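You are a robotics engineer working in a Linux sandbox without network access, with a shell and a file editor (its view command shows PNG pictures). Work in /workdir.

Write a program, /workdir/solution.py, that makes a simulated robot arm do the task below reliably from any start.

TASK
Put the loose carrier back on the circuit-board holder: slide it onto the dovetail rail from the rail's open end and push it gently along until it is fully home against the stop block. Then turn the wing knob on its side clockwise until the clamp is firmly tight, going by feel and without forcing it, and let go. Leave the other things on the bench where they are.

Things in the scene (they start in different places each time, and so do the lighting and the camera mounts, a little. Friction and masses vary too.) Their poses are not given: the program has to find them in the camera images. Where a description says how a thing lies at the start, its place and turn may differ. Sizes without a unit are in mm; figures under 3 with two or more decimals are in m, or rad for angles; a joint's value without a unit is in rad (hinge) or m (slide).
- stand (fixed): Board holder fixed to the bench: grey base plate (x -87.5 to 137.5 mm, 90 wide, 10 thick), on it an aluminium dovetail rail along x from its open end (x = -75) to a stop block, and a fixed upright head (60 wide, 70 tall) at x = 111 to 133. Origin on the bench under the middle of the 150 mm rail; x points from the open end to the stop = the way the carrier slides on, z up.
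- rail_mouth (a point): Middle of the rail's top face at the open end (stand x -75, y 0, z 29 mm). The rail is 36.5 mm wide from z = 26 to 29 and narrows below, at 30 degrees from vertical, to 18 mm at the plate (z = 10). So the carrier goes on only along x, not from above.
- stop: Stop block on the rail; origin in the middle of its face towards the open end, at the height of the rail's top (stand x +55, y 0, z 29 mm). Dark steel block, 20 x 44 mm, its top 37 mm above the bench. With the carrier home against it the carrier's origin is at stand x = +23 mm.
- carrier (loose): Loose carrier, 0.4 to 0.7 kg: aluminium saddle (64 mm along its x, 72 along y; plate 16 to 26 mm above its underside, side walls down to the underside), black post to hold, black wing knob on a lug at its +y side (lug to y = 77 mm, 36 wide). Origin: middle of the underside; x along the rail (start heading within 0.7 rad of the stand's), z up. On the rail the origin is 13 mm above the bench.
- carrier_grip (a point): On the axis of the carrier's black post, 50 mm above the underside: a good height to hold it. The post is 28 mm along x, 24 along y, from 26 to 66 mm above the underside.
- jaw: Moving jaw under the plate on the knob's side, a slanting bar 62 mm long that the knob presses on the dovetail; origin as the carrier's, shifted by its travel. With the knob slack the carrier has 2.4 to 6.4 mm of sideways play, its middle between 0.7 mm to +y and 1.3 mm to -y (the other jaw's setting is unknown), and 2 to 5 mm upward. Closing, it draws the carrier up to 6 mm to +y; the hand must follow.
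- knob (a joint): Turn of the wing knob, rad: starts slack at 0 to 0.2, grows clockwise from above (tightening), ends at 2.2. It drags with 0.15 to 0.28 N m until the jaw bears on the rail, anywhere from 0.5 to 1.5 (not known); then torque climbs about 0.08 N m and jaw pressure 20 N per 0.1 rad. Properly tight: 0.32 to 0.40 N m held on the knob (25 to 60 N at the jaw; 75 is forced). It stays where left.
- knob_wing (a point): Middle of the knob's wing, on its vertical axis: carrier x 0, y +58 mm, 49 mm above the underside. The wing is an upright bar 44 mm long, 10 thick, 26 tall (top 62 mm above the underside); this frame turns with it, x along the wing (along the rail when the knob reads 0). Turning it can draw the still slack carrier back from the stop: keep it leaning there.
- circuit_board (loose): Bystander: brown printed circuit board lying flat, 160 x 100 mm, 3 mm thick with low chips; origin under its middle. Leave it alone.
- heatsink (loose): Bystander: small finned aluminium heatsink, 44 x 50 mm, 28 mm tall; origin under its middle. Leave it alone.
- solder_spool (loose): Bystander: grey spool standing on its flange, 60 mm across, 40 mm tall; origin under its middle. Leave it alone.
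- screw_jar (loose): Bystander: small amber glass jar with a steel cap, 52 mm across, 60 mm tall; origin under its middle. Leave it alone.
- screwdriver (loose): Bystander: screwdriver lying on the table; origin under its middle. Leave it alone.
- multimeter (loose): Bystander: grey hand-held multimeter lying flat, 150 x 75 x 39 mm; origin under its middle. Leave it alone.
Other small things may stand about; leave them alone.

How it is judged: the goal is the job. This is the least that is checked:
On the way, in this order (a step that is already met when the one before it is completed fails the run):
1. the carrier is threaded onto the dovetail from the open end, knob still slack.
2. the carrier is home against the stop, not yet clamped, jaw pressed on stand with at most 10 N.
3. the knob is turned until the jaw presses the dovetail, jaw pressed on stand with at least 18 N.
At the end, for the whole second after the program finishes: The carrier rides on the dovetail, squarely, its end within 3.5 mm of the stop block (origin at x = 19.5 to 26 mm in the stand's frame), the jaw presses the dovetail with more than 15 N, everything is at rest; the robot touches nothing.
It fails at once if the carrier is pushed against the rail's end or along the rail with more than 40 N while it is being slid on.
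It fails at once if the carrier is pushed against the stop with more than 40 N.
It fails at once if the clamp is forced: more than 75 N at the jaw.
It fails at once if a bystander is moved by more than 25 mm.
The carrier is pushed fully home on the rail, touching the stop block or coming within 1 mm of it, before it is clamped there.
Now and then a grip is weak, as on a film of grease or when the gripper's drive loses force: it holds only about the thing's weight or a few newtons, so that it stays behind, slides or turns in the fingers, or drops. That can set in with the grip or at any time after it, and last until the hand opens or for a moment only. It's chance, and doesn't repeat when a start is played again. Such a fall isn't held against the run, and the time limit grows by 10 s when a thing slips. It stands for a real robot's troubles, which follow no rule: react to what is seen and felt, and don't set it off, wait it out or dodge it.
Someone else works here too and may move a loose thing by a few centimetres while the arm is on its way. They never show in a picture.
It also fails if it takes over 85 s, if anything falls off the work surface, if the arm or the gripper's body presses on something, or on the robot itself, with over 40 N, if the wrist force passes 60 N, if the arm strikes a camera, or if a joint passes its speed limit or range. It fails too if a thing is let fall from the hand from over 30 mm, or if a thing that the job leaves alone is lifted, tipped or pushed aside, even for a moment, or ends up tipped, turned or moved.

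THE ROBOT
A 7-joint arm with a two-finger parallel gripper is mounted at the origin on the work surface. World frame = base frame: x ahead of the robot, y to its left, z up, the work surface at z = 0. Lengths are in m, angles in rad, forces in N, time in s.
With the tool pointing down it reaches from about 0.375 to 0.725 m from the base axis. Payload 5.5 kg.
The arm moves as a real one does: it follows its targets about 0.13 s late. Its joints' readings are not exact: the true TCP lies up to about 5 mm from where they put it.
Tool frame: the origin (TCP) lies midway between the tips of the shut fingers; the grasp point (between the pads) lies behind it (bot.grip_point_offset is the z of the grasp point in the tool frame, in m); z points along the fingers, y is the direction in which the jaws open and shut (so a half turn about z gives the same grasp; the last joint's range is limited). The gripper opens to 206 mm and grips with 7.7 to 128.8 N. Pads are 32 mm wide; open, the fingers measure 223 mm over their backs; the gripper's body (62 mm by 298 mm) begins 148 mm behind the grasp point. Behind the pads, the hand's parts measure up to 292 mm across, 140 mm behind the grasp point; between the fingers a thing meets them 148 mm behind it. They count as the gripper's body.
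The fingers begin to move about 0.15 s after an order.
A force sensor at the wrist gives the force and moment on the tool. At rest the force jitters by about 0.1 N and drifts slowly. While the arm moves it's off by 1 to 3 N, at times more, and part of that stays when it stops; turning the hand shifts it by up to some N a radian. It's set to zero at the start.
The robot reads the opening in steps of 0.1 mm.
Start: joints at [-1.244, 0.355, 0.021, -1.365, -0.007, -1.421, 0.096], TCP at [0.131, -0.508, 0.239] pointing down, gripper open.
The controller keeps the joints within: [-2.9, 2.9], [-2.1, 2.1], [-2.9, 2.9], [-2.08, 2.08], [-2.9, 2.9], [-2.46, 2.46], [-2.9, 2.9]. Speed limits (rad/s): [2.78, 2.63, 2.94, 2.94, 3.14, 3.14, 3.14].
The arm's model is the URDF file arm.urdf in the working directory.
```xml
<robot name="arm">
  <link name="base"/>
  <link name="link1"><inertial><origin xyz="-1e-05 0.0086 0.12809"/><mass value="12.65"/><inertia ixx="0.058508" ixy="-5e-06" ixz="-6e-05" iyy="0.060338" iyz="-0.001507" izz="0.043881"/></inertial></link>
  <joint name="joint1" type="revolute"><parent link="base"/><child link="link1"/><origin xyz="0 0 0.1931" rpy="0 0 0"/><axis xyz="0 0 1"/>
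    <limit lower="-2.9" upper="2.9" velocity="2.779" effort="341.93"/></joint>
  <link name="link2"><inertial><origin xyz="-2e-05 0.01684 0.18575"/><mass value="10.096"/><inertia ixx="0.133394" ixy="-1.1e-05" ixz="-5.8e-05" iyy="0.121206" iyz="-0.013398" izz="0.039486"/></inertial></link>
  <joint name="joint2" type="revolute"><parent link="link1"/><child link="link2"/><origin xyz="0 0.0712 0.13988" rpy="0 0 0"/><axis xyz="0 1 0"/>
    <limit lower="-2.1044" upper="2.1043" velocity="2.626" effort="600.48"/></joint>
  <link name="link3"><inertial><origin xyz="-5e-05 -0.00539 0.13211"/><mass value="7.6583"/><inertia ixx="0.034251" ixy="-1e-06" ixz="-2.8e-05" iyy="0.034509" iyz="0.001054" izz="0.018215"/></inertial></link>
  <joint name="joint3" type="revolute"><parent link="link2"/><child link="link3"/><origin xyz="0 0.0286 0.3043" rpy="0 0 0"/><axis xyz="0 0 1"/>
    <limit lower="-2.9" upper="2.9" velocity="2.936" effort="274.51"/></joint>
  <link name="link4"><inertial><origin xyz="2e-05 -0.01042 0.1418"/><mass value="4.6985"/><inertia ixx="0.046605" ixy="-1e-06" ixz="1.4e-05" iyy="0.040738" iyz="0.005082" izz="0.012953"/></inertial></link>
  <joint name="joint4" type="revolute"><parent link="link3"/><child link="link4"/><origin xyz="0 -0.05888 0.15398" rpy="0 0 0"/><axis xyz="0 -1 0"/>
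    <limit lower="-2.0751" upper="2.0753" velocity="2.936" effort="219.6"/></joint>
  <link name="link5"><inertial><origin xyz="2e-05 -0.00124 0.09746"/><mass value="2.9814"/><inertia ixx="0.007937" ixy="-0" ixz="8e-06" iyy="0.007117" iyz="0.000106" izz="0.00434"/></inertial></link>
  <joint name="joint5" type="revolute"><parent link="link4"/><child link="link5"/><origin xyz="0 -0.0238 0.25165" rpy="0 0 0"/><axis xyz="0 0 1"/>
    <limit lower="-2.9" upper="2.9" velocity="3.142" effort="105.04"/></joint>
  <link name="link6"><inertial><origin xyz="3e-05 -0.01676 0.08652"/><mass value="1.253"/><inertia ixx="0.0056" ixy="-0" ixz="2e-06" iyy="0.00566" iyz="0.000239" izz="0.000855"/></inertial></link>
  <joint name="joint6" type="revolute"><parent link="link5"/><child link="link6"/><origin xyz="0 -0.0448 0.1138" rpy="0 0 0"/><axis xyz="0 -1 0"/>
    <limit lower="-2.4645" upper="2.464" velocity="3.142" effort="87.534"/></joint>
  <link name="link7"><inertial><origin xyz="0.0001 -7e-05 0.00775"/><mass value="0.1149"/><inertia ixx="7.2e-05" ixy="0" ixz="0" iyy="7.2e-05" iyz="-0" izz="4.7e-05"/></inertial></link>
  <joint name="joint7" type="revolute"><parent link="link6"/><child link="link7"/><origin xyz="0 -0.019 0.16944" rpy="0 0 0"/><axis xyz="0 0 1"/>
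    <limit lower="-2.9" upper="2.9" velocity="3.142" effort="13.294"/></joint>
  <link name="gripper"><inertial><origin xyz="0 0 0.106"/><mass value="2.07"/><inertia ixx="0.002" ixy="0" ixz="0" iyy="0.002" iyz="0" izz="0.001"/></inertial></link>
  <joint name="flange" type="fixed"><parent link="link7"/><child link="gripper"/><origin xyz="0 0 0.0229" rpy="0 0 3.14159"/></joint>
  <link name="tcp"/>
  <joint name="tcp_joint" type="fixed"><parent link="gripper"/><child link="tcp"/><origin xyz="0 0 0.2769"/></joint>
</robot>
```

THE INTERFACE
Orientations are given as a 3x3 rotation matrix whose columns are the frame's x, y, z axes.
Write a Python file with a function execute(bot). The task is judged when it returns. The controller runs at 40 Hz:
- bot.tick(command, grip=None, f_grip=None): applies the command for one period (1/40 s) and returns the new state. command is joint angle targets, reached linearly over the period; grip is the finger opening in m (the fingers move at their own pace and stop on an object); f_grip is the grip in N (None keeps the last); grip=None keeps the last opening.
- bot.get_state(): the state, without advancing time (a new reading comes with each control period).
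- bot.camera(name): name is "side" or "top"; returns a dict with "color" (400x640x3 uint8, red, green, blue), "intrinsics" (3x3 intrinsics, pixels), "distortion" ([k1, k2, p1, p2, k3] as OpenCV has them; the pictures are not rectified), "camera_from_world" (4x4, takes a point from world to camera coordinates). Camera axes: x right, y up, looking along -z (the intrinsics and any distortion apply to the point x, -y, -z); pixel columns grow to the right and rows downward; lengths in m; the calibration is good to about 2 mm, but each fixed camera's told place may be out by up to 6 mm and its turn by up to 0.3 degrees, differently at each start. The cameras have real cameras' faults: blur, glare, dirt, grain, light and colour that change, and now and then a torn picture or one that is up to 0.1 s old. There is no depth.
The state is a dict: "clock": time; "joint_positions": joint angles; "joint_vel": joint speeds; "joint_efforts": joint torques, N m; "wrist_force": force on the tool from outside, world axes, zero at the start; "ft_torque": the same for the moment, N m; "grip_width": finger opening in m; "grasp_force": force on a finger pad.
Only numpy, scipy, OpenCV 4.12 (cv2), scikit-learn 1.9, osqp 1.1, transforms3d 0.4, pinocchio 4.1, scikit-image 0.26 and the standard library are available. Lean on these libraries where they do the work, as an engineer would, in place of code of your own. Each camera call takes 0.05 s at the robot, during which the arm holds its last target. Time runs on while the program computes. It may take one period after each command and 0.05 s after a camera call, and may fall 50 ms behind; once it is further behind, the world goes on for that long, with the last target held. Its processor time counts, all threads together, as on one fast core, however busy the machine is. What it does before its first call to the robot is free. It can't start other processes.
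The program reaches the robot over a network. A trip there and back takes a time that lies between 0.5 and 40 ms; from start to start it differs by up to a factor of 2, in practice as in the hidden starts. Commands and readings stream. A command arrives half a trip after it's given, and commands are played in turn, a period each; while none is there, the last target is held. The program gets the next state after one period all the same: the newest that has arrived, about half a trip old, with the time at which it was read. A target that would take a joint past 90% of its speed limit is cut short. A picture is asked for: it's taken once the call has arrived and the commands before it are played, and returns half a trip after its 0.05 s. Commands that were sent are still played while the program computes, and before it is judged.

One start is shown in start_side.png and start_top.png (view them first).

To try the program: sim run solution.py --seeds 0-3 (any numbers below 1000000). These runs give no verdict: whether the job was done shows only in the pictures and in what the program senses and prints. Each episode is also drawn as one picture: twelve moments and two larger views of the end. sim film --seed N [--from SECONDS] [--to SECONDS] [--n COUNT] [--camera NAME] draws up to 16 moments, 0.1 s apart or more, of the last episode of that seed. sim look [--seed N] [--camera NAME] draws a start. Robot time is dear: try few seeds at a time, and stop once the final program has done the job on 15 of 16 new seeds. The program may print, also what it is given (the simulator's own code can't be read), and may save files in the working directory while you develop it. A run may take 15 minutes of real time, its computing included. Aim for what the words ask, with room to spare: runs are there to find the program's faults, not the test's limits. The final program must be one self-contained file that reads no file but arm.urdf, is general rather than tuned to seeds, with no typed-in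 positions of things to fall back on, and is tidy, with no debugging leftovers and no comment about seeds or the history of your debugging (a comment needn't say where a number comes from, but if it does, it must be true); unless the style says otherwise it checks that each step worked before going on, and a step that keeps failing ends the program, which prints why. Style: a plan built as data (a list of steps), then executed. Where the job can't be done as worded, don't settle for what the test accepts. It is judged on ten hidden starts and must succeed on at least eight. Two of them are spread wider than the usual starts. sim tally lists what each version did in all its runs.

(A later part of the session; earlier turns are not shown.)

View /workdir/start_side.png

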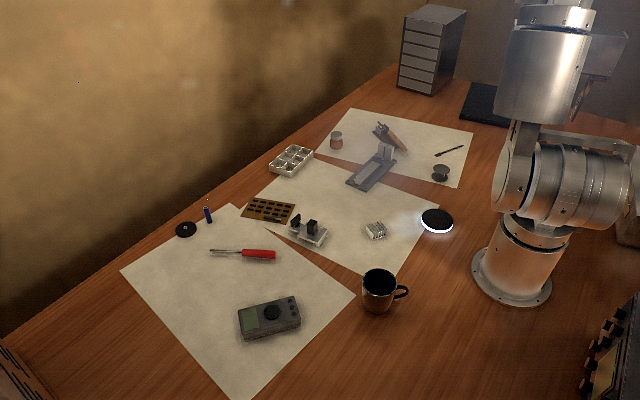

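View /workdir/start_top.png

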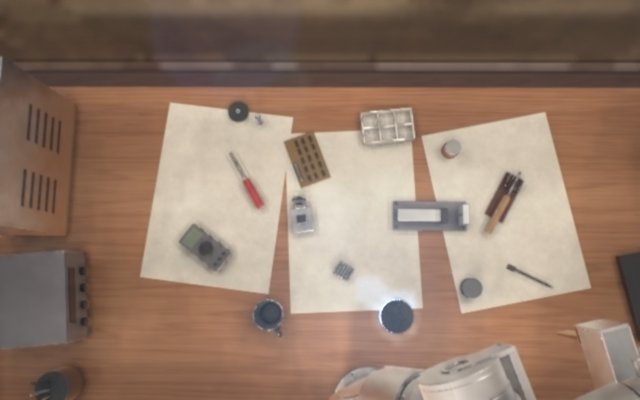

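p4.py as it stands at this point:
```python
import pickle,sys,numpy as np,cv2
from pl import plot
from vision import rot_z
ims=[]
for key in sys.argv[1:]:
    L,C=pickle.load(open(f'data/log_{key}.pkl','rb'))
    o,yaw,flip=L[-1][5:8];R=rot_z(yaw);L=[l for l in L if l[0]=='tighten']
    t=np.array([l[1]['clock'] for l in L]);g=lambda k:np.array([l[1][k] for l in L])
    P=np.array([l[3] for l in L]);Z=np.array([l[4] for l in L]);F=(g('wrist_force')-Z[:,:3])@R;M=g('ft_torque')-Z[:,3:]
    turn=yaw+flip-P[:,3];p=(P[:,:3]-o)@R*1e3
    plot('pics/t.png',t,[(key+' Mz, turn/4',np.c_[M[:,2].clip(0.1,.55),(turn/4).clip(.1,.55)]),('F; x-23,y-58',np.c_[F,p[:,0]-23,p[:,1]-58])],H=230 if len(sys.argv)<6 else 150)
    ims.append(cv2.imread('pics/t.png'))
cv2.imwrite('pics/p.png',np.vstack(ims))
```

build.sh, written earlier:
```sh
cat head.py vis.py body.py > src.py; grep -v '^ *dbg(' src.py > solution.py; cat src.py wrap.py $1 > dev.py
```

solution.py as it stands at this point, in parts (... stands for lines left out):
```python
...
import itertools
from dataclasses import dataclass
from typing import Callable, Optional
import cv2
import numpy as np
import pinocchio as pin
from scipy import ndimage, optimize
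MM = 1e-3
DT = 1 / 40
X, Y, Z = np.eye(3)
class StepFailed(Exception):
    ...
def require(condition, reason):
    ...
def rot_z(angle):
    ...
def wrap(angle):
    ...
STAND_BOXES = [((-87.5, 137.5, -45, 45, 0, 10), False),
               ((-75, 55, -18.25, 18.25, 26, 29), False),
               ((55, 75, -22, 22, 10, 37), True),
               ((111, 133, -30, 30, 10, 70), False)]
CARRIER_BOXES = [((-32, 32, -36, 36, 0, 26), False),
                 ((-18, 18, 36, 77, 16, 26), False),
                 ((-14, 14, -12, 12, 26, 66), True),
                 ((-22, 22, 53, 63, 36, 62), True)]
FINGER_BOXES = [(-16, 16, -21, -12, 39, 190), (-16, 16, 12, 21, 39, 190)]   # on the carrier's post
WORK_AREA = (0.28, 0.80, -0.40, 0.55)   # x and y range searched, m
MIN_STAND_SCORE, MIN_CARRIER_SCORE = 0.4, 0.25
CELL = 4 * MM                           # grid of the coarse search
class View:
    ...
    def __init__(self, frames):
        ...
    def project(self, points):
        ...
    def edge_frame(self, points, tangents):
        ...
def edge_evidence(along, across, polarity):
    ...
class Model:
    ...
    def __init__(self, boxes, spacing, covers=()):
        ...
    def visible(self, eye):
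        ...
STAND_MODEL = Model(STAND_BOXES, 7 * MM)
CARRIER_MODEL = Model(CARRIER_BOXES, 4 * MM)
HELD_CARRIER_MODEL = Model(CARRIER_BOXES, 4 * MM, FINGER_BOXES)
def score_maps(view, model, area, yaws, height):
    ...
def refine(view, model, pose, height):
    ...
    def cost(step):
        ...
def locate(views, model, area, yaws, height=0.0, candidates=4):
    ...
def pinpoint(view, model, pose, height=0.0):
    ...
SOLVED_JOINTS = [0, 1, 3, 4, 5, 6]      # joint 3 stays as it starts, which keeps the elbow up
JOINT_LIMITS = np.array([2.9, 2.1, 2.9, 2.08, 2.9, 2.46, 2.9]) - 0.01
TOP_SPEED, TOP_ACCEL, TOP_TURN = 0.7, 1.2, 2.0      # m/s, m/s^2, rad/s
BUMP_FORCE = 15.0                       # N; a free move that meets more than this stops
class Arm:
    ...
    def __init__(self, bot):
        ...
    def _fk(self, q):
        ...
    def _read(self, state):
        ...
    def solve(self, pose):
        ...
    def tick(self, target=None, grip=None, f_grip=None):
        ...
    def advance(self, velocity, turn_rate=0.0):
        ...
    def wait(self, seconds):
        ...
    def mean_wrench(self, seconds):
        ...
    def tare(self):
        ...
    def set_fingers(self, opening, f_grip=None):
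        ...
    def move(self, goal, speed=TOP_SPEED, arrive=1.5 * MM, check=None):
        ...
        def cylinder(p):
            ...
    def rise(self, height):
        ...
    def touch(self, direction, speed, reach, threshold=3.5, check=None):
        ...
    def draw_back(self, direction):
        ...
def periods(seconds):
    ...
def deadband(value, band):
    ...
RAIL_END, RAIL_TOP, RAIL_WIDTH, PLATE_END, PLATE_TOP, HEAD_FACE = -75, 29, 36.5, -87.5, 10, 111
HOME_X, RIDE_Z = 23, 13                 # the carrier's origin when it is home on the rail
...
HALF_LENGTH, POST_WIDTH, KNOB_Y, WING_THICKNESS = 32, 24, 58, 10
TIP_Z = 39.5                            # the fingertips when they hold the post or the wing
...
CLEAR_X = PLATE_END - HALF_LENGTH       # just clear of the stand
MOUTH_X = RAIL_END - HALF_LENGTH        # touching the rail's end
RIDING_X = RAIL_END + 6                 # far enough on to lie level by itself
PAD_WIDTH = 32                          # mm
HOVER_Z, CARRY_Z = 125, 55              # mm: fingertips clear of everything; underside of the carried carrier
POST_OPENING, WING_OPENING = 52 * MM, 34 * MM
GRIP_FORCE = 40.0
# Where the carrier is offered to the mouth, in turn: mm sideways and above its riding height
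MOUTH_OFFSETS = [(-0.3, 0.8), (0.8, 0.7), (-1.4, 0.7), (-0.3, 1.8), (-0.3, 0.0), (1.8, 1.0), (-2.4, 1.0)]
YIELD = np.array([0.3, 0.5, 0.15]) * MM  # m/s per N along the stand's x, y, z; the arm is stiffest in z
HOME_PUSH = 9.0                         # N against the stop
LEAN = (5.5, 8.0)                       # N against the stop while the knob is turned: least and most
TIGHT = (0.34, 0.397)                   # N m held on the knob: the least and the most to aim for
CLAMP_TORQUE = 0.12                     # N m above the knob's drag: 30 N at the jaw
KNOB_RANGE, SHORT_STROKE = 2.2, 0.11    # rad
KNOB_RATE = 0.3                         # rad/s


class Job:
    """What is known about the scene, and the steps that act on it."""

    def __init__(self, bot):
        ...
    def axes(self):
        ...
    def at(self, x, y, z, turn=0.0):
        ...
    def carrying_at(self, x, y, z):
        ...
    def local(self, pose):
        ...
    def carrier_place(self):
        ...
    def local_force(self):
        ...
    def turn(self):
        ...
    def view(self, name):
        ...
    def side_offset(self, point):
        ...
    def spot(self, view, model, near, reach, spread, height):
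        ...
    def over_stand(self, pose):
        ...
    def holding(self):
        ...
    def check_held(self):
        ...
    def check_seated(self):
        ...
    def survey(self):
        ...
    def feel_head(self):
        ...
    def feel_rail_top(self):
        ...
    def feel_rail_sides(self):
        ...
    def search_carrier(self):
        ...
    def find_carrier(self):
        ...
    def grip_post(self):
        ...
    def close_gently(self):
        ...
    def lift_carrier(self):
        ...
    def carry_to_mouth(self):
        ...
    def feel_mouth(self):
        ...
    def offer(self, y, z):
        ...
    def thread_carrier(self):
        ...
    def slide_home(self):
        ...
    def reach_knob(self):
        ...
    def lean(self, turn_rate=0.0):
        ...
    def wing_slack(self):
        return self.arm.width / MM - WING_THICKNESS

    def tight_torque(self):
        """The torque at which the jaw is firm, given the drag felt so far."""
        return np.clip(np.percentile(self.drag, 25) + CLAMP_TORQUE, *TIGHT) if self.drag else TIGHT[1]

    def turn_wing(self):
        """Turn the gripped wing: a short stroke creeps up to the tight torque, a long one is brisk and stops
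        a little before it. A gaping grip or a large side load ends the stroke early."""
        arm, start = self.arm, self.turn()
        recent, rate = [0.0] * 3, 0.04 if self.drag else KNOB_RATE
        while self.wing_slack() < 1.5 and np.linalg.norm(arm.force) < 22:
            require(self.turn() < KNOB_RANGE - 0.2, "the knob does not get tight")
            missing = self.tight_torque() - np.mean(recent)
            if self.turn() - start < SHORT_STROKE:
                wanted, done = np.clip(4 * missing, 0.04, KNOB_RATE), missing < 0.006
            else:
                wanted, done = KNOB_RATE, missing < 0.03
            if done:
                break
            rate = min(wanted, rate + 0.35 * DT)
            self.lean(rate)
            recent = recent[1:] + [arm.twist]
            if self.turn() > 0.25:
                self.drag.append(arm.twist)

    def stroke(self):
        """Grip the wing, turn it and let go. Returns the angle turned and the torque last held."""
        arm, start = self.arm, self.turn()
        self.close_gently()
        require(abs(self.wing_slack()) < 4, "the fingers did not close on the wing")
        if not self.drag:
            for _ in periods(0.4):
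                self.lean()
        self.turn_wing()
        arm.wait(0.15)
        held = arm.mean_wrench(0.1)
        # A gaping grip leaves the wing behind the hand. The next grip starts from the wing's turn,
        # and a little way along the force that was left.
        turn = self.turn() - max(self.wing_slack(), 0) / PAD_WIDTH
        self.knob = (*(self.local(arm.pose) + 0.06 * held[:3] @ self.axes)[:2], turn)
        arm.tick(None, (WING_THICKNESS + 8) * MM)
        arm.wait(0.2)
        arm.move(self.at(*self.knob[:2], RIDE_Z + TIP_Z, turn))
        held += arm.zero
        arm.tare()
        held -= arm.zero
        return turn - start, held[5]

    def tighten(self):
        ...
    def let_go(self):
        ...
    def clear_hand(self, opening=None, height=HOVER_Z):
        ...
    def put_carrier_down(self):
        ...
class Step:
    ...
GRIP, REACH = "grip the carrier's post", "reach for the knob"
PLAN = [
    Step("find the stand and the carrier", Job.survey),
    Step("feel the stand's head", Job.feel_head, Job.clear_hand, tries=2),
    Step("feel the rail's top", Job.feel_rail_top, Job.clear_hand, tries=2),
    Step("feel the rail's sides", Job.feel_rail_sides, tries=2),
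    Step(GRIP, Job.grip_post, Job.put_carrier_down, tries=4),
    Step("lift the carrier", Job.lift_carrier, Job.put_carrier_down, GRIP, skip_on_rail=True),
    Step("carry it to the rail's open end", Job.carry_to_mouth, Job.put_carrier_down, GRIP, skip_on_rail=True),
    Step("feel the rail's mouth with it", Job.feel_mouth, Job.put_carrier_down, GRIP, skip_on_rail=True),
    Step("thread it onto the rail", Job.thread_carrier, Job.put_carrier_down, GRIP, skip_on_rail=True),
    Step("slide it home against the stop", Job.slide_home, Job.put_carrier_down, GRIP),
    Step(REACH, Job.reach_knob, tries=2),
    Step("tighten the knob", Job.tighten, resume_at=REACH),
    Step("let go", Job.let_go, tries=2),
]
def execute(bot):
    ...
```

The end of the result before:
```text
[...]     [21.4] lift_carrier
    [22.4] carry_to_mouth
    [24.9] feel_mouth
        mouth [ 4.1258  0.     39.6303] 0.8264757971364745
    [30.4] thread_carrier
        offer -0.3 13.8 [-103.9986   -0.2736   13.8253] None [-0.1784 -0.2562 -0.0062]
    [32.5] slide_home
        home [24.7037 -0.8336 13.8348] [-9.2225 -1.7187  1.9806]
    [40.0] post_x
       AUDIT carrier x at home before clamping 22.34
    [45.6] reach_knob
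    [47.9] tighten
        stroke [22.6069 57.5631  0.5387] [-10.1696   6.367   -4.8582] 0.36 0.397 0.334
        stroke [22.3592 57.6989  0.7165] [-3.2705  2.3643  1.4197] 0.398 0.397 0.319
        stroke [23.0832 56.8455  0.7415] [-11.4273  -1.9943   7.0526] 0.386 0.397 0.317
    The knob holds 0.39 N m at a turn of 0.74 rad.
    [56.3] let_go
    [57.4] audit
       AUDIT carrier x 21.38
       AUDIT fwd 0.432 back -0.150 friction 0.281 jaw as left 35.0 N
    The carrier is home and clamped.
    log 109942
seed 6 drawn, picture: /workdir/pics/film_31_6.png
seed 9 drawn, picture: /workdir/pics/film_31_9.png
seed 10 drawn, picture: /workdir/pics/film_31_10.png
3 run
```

```bash
cd /workdir; python3 - <<'E'
s=open('body.py').read()
def rep(a,b):
    global s
    assert s.count(a)==1,a
    s=s.replace(a,b)
def between(a,b,new):
    global s
    i=s.index(a);j=s.index(b,i);s=s[:i]+new+s[j:]
between("    def turn_wing","    def stroke",'''    def reseat(self, patience):
        """The knob's torque wedges the slack carrier. Take it off, so that the lean puts the carrier home."""
        for _ in periods(0.075):
            self.lean(-KNOB_RATE)
        for _ in periods(0.15):
            self.lean()
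        for _ in periods(patience):
            if -self.local_force()[0] > LEAN[0] - 1:
                return
            self.lean()

    def turn_wing(self):
        """Turn the gripped wing: a short stroke creeps up to the tight torque, a long one is brisk and stops
        a little before it. A gaping grip or a large side load ends the stroke early."""
        arm = self.arm
        start = furthest = seated = self.turn()
        self.reseat(patience=0.7)
        recent, rate = [0.0] * 3, 0.06 if self.drag else KNOB_RATE
        while self.wing_slack() < 1.5 and np.linalg.norm(arm.force) < 22:
            require(self.turn() < KNOB_RANGE - 0.2, "the knob does not get tight")
            missing = self.tight_torque() - np.mean(recent)
            if self.turn() - start < SHORT_STROKE:
                wanted, done = np.clip(4 * missing, 0.04, KNOB_RATE), missing < 0.006
            else:
                wanted, done = KNOB_RATE, missing < 0.03
            if done:
                break
            if self.turn() - seated > RESEAT_EVERY:
                self.reseat(patience=0.2)
                seated, furthest = self.turn(), furthest + 0.05
            rate = min(wanted, rate + 0.2 * DT)
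            self.lean(rate)
            recent = recent[1:] + [arm.twist]
            if self.turn() > max(furthest, 0.25):
                furthest = self.turn()
                self.drag.append(arm.twist)

''')
rep('''        if not self.drag:
            for _ in periods(0.4):
                self.lean()
''','')
rep("KNOB_RANGE, SHORT_STROKE = 2.2, 0.11    # rad","KNOB_RANGE, SHORT_STROKE, RESEAT_EVERY = 2.2, 0.11, 0.22    # rad")
rep("0.06 * held[:3]","0.04 * held[:3]")
open('body.py','w').write(s)
E
sh build.sh x2.py; sim run dev.py --seeds 6,10,11 | grep -v -e spot -e sides -e 'in hand' -e 'survey$'; python3 p4.py 114189 109942 151244
```

View /workdir/pics/p.png

```text
seed 6: ran (73.64 s, 2.94 s of it while the program computed)
  peaks (forces smoothed over 0.04 s; joint_speed as a share of its limit): {'wrist_N': 23.28, 'joint_speed': 0.58}
  printed:
        survey [ 0.4976  0.0076 -1.6509  0.4978  0.0125 -1.6399] [0.6671 0.5515]
        survey [ 0.4935  0.3565 -1.6512  0.4972  0.3601 -1.6523] [0.3306 0.4752]
    [3.2] feel_head
        head 0.07564090919248656
    [9.3] feel_rail_top
        top 1.3899030135115211
    [17.1] grip_post
        grip 0.023837 [-0.1478 -0.259   3.7272 -0.1394 -0.0898 -0.0433] [-347.3976  -29.6508   39.6826]
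    [21.2] lift_carrier
    [22.5] carry_to_mouth
    [24.8] feel_mouth
        mouth [-0.8476  0.     39.6826] -0.09664534877956044
    [29.6] thread_carrier
        offer -0.3 13.8 [-103.9459   -0.2346   13.8233] None [-0.2659 -0.1527 -0.3041]
    [31.7] slide_home
        home [22.8065 -0.2486 13.8214] [-10.0095  -1.5717   1.562 ]
    [38.6] reach_knob
    [41.0] tighten
        stroke [23.4202 58.7961  0.7511] [-14.1109   0.5222  -2.2488] 0.364 0.397 0.344
        stroke [23.9739 58.7704  1.0922] [-12.246    3.3366   6.6375] 0.369 0.397 0.328
        stroke [24.0413 58.3498  1.3283] [-12.4479   0.8208  -4.2601] 0.382 0.397 0.325
        stroke [23.2271 58.2134  1.4533] [-10.6652  -0.332   -6.4416] 0.397 0.397 0.324
        stroke [23.186  57.8837  1.4609] [-1.0113  0.4747  8.7839] 0.398 0.397 0.324
    The knob holds 0.40 N m at a turn of 1.46 rad.
    [59.4] let_go
    [60.5] audit
       AUDIT carrier x 22.16
       AUDIT fwd 0.417 back -0.170 friction 0.284 jaw as left 30.6 N
    The carrier is home and clamped.
    log 114189
seed 10: ran (63.48 s, 3.11 s of it while the program computed)
  peaks (forces smoothed over 0.04 s; joint_speed as a share of its limit): {'wrist_N': 20.88, 'joint_speed': 0.5}
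  printed:
        survey [ 0.6092 -0.0101 -1.7812  0.6082  0.0038 -1.7877] [0.694  0.5825]
        survey [ 0.4232  0.1741 -1.4311  0.4153  0.1799 -1.4398] [0.3893 0.4588]
    [3.3] feel_head
        head 8.750394732313737
    [10.0] feel_rail_top
        top 1.7568765154543335
    [17.9] grip_post
        grip 0.023837 [ 0.2821  0.6766  4.2256  0.1944 -0.3282  0.0135] [-136.7351 -222.3997   39.6362]
    [21.9] lift_carrier
    [22.9] carry_to_mouth
    [25.4] feel_mouth
        mouth [ 4.1426  0.     39.6362] 0.537059907738012
    [31.0] thread_carrier
        offer -0.3 13.8 [-103.8661   -0.2903   13.8166] None [ 0.0054 -0.3586  0.0203]
    [33.1] slide_home
        home [22.6923 -0.7202 13.8356] [-9.123  -0.9553  1.1392]
    [40.1] reach_knob
    [42.6] tighten
        stroke [23.7469 57.2846  0.6523] [-10.0841   1.6263  -2.6997] 0.36 0.397 0.333
        stroke [24.1272 56.9419  0.7241] [-1.7023 -2.2295  3.629 ] 0.415 0.397 0.337
    The knob holds 0.42 N m at a turn of 0.72 rad.
    [50.3] let_go
    [51.4] audit
       AUDIT carrier x 22.31
       AUDIT fwd 0.420 back -0.167 friction 0.284 jaw as left 31.4 N
    The carrier is home and clamped.
    log 109942
seed 11: ran (66.38 s, 1.66 s of it while the program computed)
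  peaks (forces smoothed over 0.04 s; joint_speed as a share of its limit): {'wrist_N': 25.07, 'joint_speed': 0.54}
  printed:
        survey [ 0.389  -0.1391 -1.8458  0.4057 -0.135  -1.859 ] [0.6086 0.4654]
        survey [ 0.3952  0.3828 -1.8757  0.4061  0.3809 -1.8641] [0.1582 0.4341]
    [1.8] feel_head
        head 2.265678809606399
    [7.7] feel_rail_top
        top 1.141339186309846
    [15.7] grip_post
        grip 0.023837 [ 0.2731  0.1847  2.245   0.0156 -0.1121 -0.0062] [-500.017  -140.8577   39.6273]
    [20.3] lift_carrier
    [21.3] carry_to_mouth
    [24.8] feel_mouth
        mouth [ 2.5759  0.     39.6273] -0.06671689838865547
    [29.8] thread_carrier
        offer -0.3 13.8 [-103.9685   -0.2614   13.8148] None [ 0.0076 -0.1075  0.1124]
    [31.9] slide_home
        home [23.0416 -0.569  13.7041] [-10.295   -0.6563   2.0165]
    [38.8] reach_knob
    [41.3] tighten
        stroke [23.4496 57.8171  0.7143] [-13.0364   4.9786  -1.6987] 0.368 0.397 0.337
        stroke [23.4451 58.0963  1.002 ] [-6.848   0.2304  7.1679] 0.392 0.397 0.325
        stroke [23.6637 57.4529  1.0226] [-2.4071 -2.3239  8.2771] 0.407 0.397 0.326
    The knob holds 0.41 N m at a turn of 1.02 rad.
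    [53.0] let_go
    [54.1] audit
       AUDIT carrier x 21.94
       AUDIT fwd 0.422 back -0.172 friction 0.287 jaw as left 30.9 N
    The carrier is home and clamped.
    log 151244
seed 6 drawn, picture: /workdir/pics/film_34_6.png
seed 10 drawn, picture: /workdir/pics/film_34_10.png
seed 11 drawn, picture: /workdir/pics/film_34_11.png
3 run
```

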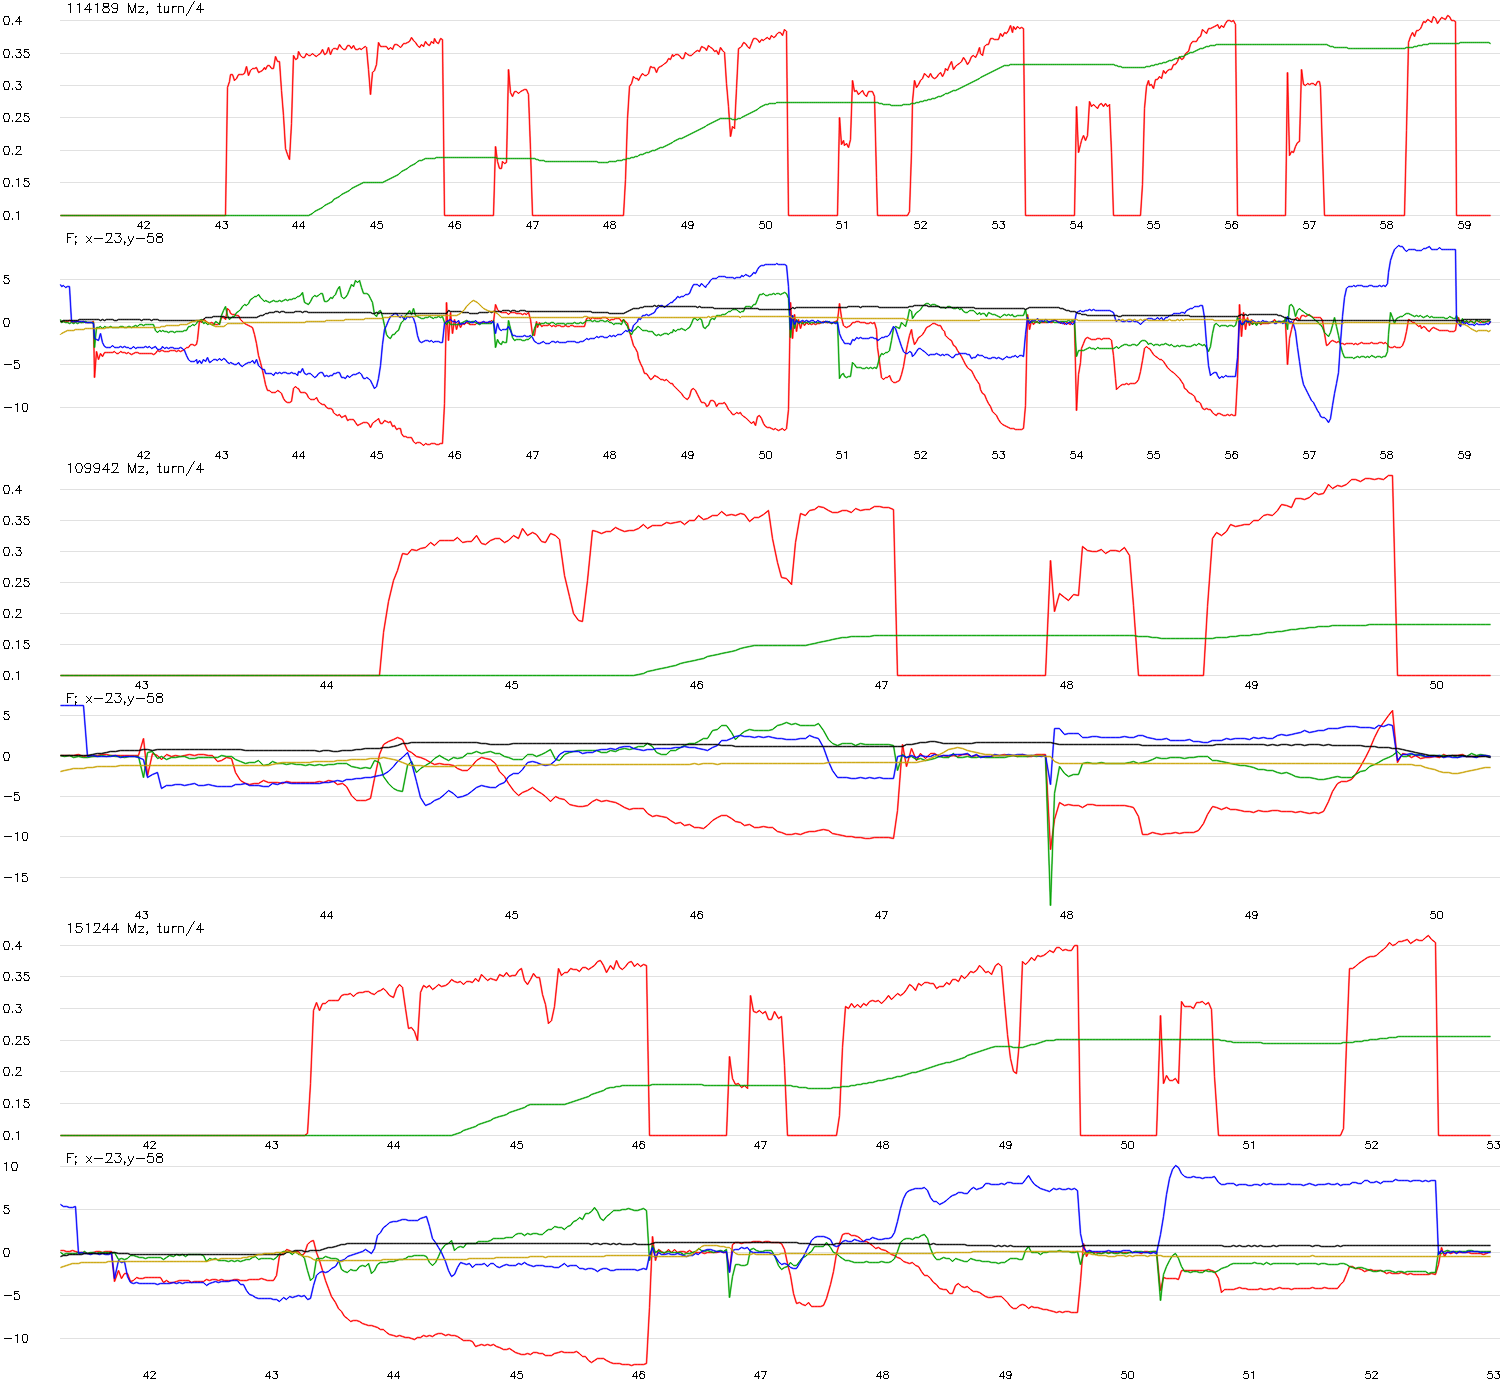

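```bash
cd /workdir; python3 - <<'E'
s=open('body.py').read()
def rep(a,b):
    global s
    assert s.count(a)==1,a
    s=s.replace(a,b)
rep('''            if self.turn() - start < SHORT_STROKE:
                wanted, done = np.clip(4 * missing, 0.04, KNOB_RATE), missing < 0.006
            else:
                wanted, done = KNOB_RATE, missing < 0.03
            if done:
                break
''','''            slowest, margin = (0.04, 0.006) if self.turn() - start < SHORT_STROKE else (0.2, 0.01)
            if missing < margin:
                break
''')
rep("rate = min(wanted, rate + 0.2 * DT)","rate = min(np.clip(4.5 * missing, slowest, KNOB_RATE), rate + 0.25 * DT)")
rep("periods(0.075)","periods(0.1)")
rep("TIGHT = (0.34, 0.397)","TIGHT = (0.34, 0.393)")
rep("2.2, 0.11, 0.22","2.2, 0.11, 0.26")
rep("KNOB_RATE = 0.3 ","KNOB_RATE = 0.35")
rep('''a short stroke creeps up to the tight torque, a long one is brisk and stops
        a little before it. A gaping''','''a short stroke creeps up to the tight torque, a long one is brisker.
        A gaping''')
open('body.py','w').write(s)
E
cat > hook.py <<'E'

def _hook(S,g,f):
    """dev only: emulate a weak grip by overriding the opening; SCEN = [(step, condition, opening, seconds)]"""
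    j=S['job'];t=S.get('t',0)
    if g is not None: S['g']=g
    if 'on' in S:
        w,end=S['on']
        if t<end and not (g is not None and g>0): return w,f
        del S['on']; return S['g'],f
    if SCEN and S['tag']==SCEN[0][0] and SCEN[0][1](j):
        _,_,w,d=SCEN.pop(0); S['on']=(w,t+d); print('   EMULATE',S['tag'],round(t,1),j.carrier_place()); return w,f
    return g,f
E
cat hook.py x2.py > xa.py; cat >> xa.py <<'E'
SCEN=[('carry_to_mouth',lambda j:j.carrier_place()[0]>-150,.028,.4),
('feel_mouth',lambda j:j.carrier_place()[2]<15,.028,.4),
('slide_home',lambda j:j.carrier_place()[0]>-35,.0246,1.6),
('tighten',lambda j:j.turn()>.4 and j.arm.twist>.2,.014,5)]
E
sh build.sh xa.py; sim run dev.py --seeds 12 | grep -v -e sides -e 'survey'
cat hook.py x2.py > xb.py; cat >> xb.py <<'E'
SCEN=[('lift_carrier',lambda j:True,.0246,.28),
('slide_home',lambda j:j.carrier_place()[0]>-95,.0246,2.2),
('slide_home',lambda j:j.carrier_place()[0]>18,.0243,9)]
E
sh build.sh xb.py; sim run dev.py --seeds 13 | grep -v -e sides -e 'survey'
```

```text
seed 12: ran (104.39 s, 2.57 s of it while the program computed)
  peaks (forces smoothed over 0.04 s; joint_speed as a share of its limit): {'wrist_N': 19.66, 'joint_speed': 0.5}
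  printed:
    [2.8] feel_head
        head 6.899661428319121
    [9.5] feel_rail_top
        top 1.5602929767020974
    [16.9] grip_post
    Could not grip the carrier's post: the hand bumped into something. Trying again.
    [17.2] grip_post
        spot [[ 0.3772  0.3475 -1.7964]] [0.4577]
        grip 0.023837 [-0.9355  0.9645  5.313   0.1941  0.0934  0.0171] [-347.899  -242.1201   39.8344]
    [21.4] lift_carrier
        spot [[ 0.3767  0.3481 -1.7922]] [0.4209]
        in hand [-0.2649 -1.8015  3.8261]
    [22.5] carry_to_mouth
       EMULATE carry_to_mouth 24.1 [-148.0846  -16.1152   56.0675]
    Could not carry it to the rail's open end: the carrier slipped out of the fingers. Trying again.
    [24.3] grip_post
        spot [[ 0.5581  0.089  -1.7587]] [0.5071]
        spot [[ 0.5581  0.0886 -1.7541]] [0.5124]
        grip 0.023837 [-0.247   0.7475  6.3948  0.0724 -0.2434  0.0058] [-128.7534  -14.865    39.6802]
    [28.1] lift_carrier
        spot [[ 0.5564  0.0877 -1.7806]] [0.4462]
        in hand [  0.9186  -2.812  -27.3346]
    [29.1] carry_to_mouth
        spot [[ 0.5694  0.0751 -1.7798]] [0.4742]
        in hand [ 0.9922 -3.115  -6.62  ]
    [31.3] feel_mouth
       EMULATE feel_mouth 34.7 [-110.3905   -0.0611   14.9865]
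        mouth [-1.1224  0.     39.6802] 3.4514071076345374
    Could not feel the rail's mouth with it: the carrier has shifted in the fingers. Trying again.
    [41.0] grip_post
        spot [[ 0.3773  0.3472 -1.7304]] [0.435]
        grip 0.023837 [-0.6593  1.7869  4.1009  0.469   0.0464  0.0106] [-347.8119 -242.2255   39.838 ]
    [44.4] lift_carrier
        spot [[ 0.3781  0.3458 -1.7233]] [0.446]
        in hand [ 1.5325 -0.3342  5.9341]
    [45.4] carry_to_mouth
        spot [[ 0.5695  0.08   -1.7769]] [0.4598]
        in hand [-1.4614 -1.7508 -3.867 ]
    [48.3] feel_mouth
        mouth [ 1.6419  0.     39.838 ] 0.35436547618068204
    [53.6] thread_carrier
        offer -0.3 13.8 [-103.9249   -0.2032   13.8377] None [-0.282   0.1138 -0.1148]
    [55.7] slide_home
       EMULATE slide_home 59.1 [-34.5738  -0.3264  13.7655]
    Could not slide it home against the stop: the carrier slipped out of the fingers. Trying again.
    [60.9] grip_post
        spot [[ 0.5615 -0.0231 -1.7953]] [0.5117]
        spot [[ 0.5536 -0.0098 -1.796 ]] [0.4986]
        spot [[ 0.5617 -0.0235 -1.7929]] [0.5004]
        spot [[ 0.5535 -0.0097 -1.7959]] [0.4879]
        grip 0.023958 [-0.293   1.1892  0.254   0.2962 -0.0143  0.0119] [-30.7432   0.1798  52.4056]
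    [65.1] slide_home
    Could not slide it home against the stop: the carrier stayed behind the hand. Trying again.
    [71.5] grip_post
        spot [[ 0.5523 -0.0763 -1.7847]] [0.4213]
        spot [[ 0.5442 -0.062  -1.7897]] [0.4028]
        grip 0.023837 [-0.4633  3.7417  4.0162  1.1464  0.0384  0.0456] [22.4177  0.1058 52.3942]
    [74.8] slide_home
        home [22.6334  0.0643 13.0134] [-10.3443  -1.1479   3.8577]
    [76.2] reach_knob
    [78.6] tighten
       EMULATE tighten 82.0 [24.65   57.6113 12.3979]
        stroke [25.1407 57.6226  0.3886] [ 0.0253  0.0752 -0.1298] -0.009 0.393 0.318
        stroke [24.8274 56.6167  0.7668] [-15.5623  -1.5341   5.7066] 0.402 0.393 0.318
        stroke [25.3286 55.8201  0.7753] [-5.5039 -9.809   1.0582] 0.388 0.393 0.318
    The knob holds 0.39 N m at a turn of 0.78 rad.
    [91.3] let_go
    [92.3] audit
       AUDIT carrier x 22.19
       AUDIT fwd 0.403 back -0.189 friction 0.286 jaw as left 26.5 N
    The carrier is home and clamped.
    log 128003
seed 12 drawn, picture: /workdir/pics/film_35_12.png
1 run
seed 13: stopped at 85.00 s: out of time (85.0 s, 2.39 s of it while the program computed)
  peaks (forces smoothed over 0.04 s; joint_speed as a share of its limit): {'wrist_N': 28.95, 'joint_speed': 0.5}; upsets: ['carrier was moved 32 mm at 9.7 s']
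  printed:
    [2.5] feel_head
        head 5.69921807881623
    [9.0] feel_rail_top
        top 1.9463854277151604
    [16.7] grip_post
        spot [[ 0.5036  0.2246 -2.286 ]] [0.344]
        spot [[ 0.5025  0.223  -2.3399]] [0.3428]
        grip 0.023837 [ 1.4141  1.0396  2.5163  0.2978 -0.4818  0.0156] [-186.973  -200.654    39.6179]
    [21.2] lift_carrier
       EMULATE lift_carrier 21.2 [-186.973 -200.654    0.   ]
    Could not lift the carrier: the hand bumped into something. Trying again.
    [25.0] grip_post
        spot [[ 0.5049  0.2224 -2.3353]] [0.3662]
        grip 0.023837 [ 0.9972  0.7913  4.6422  0.2572 -0.3638  0.0019] [-186.5886 -198.2154   39.5865]
    [28.6] lift_carrier
        spot [[ 0.5089  0.2192 -2.3246]] [0.5025]
        in hand [2.2676 3.2101 9.7925]
    [29.6] carry_to_mouth
        spot [[ 0.6922  0.1292 -1.732 ]] [0.3676]
        in hand [-2.1256 -0.9766 -6.5496]
    [31.9] feel_mouth
        mouth [ 4.0045  0.     39.5865] 0.7267774277213732
    [37.5] thread_carrier
        offer -0.3 13.8 [-103.9023   -0.3819   13.771 ] None [-0.2786 -0.7672 -0.5207]
    [39.4] slide_home
       EMULATE slide_home 40.3 [-94.9619  -0.4641  13.7902]
    Could not slide it home against the stop: the carrier slipped out of the fingers. Trying again.
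    [42.7] grip_post
        spot [[ 0.6955  0.0895 -1.6914]] [0.4575]
        spot [[ 0.6844  0.1022 -1.712 ]] [0.446]
        spot [[ 0.6957  0.0896 -1.6883]] [0.4543]
        spot [[ 0.6846  0.1023 -1.724 ]] [0.4484]
        grip 0.024442 [-11.7351  10.7907  24.3947   3.0479   3.6228  -0.4166] [-90.6251   1.1477  47.0618]
    Could not grip the carrier's post: the carrier lies askew on the stand's end. Trying again.
    [55.2] grip_post
        spot [[ 0.5012  0.2175 -2.3611]] [0.3397]
        grip 0.023837 [ 0.2494  0.5265  0.4598  0.1024 -0.1156 -0.0075] [-181.3762 -201.2213   39.7931]
    [58.6] lift_carrier
        spot [[ 0.5056  0.2144 -2.3603]] [0.4918]
        in hand [2.4291 3.3771 0.667 ]
    [59.6] carry_to_mouth
        spot [[ 0.6922  0.1291 -1.7154]] [0.3572]
        in hand [-2.1522 -0.6946  8.1506]
    [62.0] feel_mouth
        mouth [ 4.0517  0.     39.7931] 0.6915335460187677
    [67.5] thread_carrier
        offer -0.3 13.8 [-103.9577   -0.3939   13.7788] None [-0.5689 -1.4145 -0.8795]
    [69.3] slide_home
       EMULATE slide_home 75.0 [18.1758 -0.73   13.7557]
    Could not slide it home against the stop: the carrier stayed behind the hand. Trying again.
    [76.9] grip_post
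        spot [[ 0.6811 -0.0249 -1.7565]] [0.3863]
        spot [[ 0.6712 -0.0113 -1.7139]] [0.3577]
        spot [[ 0.6808 -0.0244 -1.7021]] [0.3885]
        spot [[ 0.6706 -0.0111 -1.7049]] [0.3725]
        grip 0.023837 [-1.3106  3.1751  5.2625  0.8623  0.2531  0.0724] [18.6798  0.0494 52.3887]
    [80.8] slide_home
        home [20.4702  0.0455 12.9337] [-10.1695  -1.8141  21.3472]
    [81.6] reach_knob
    [84.2] tighten
    log 145313
seed 13 drawn, picture: /workdir/pics/film_36_13.png
1 run
```

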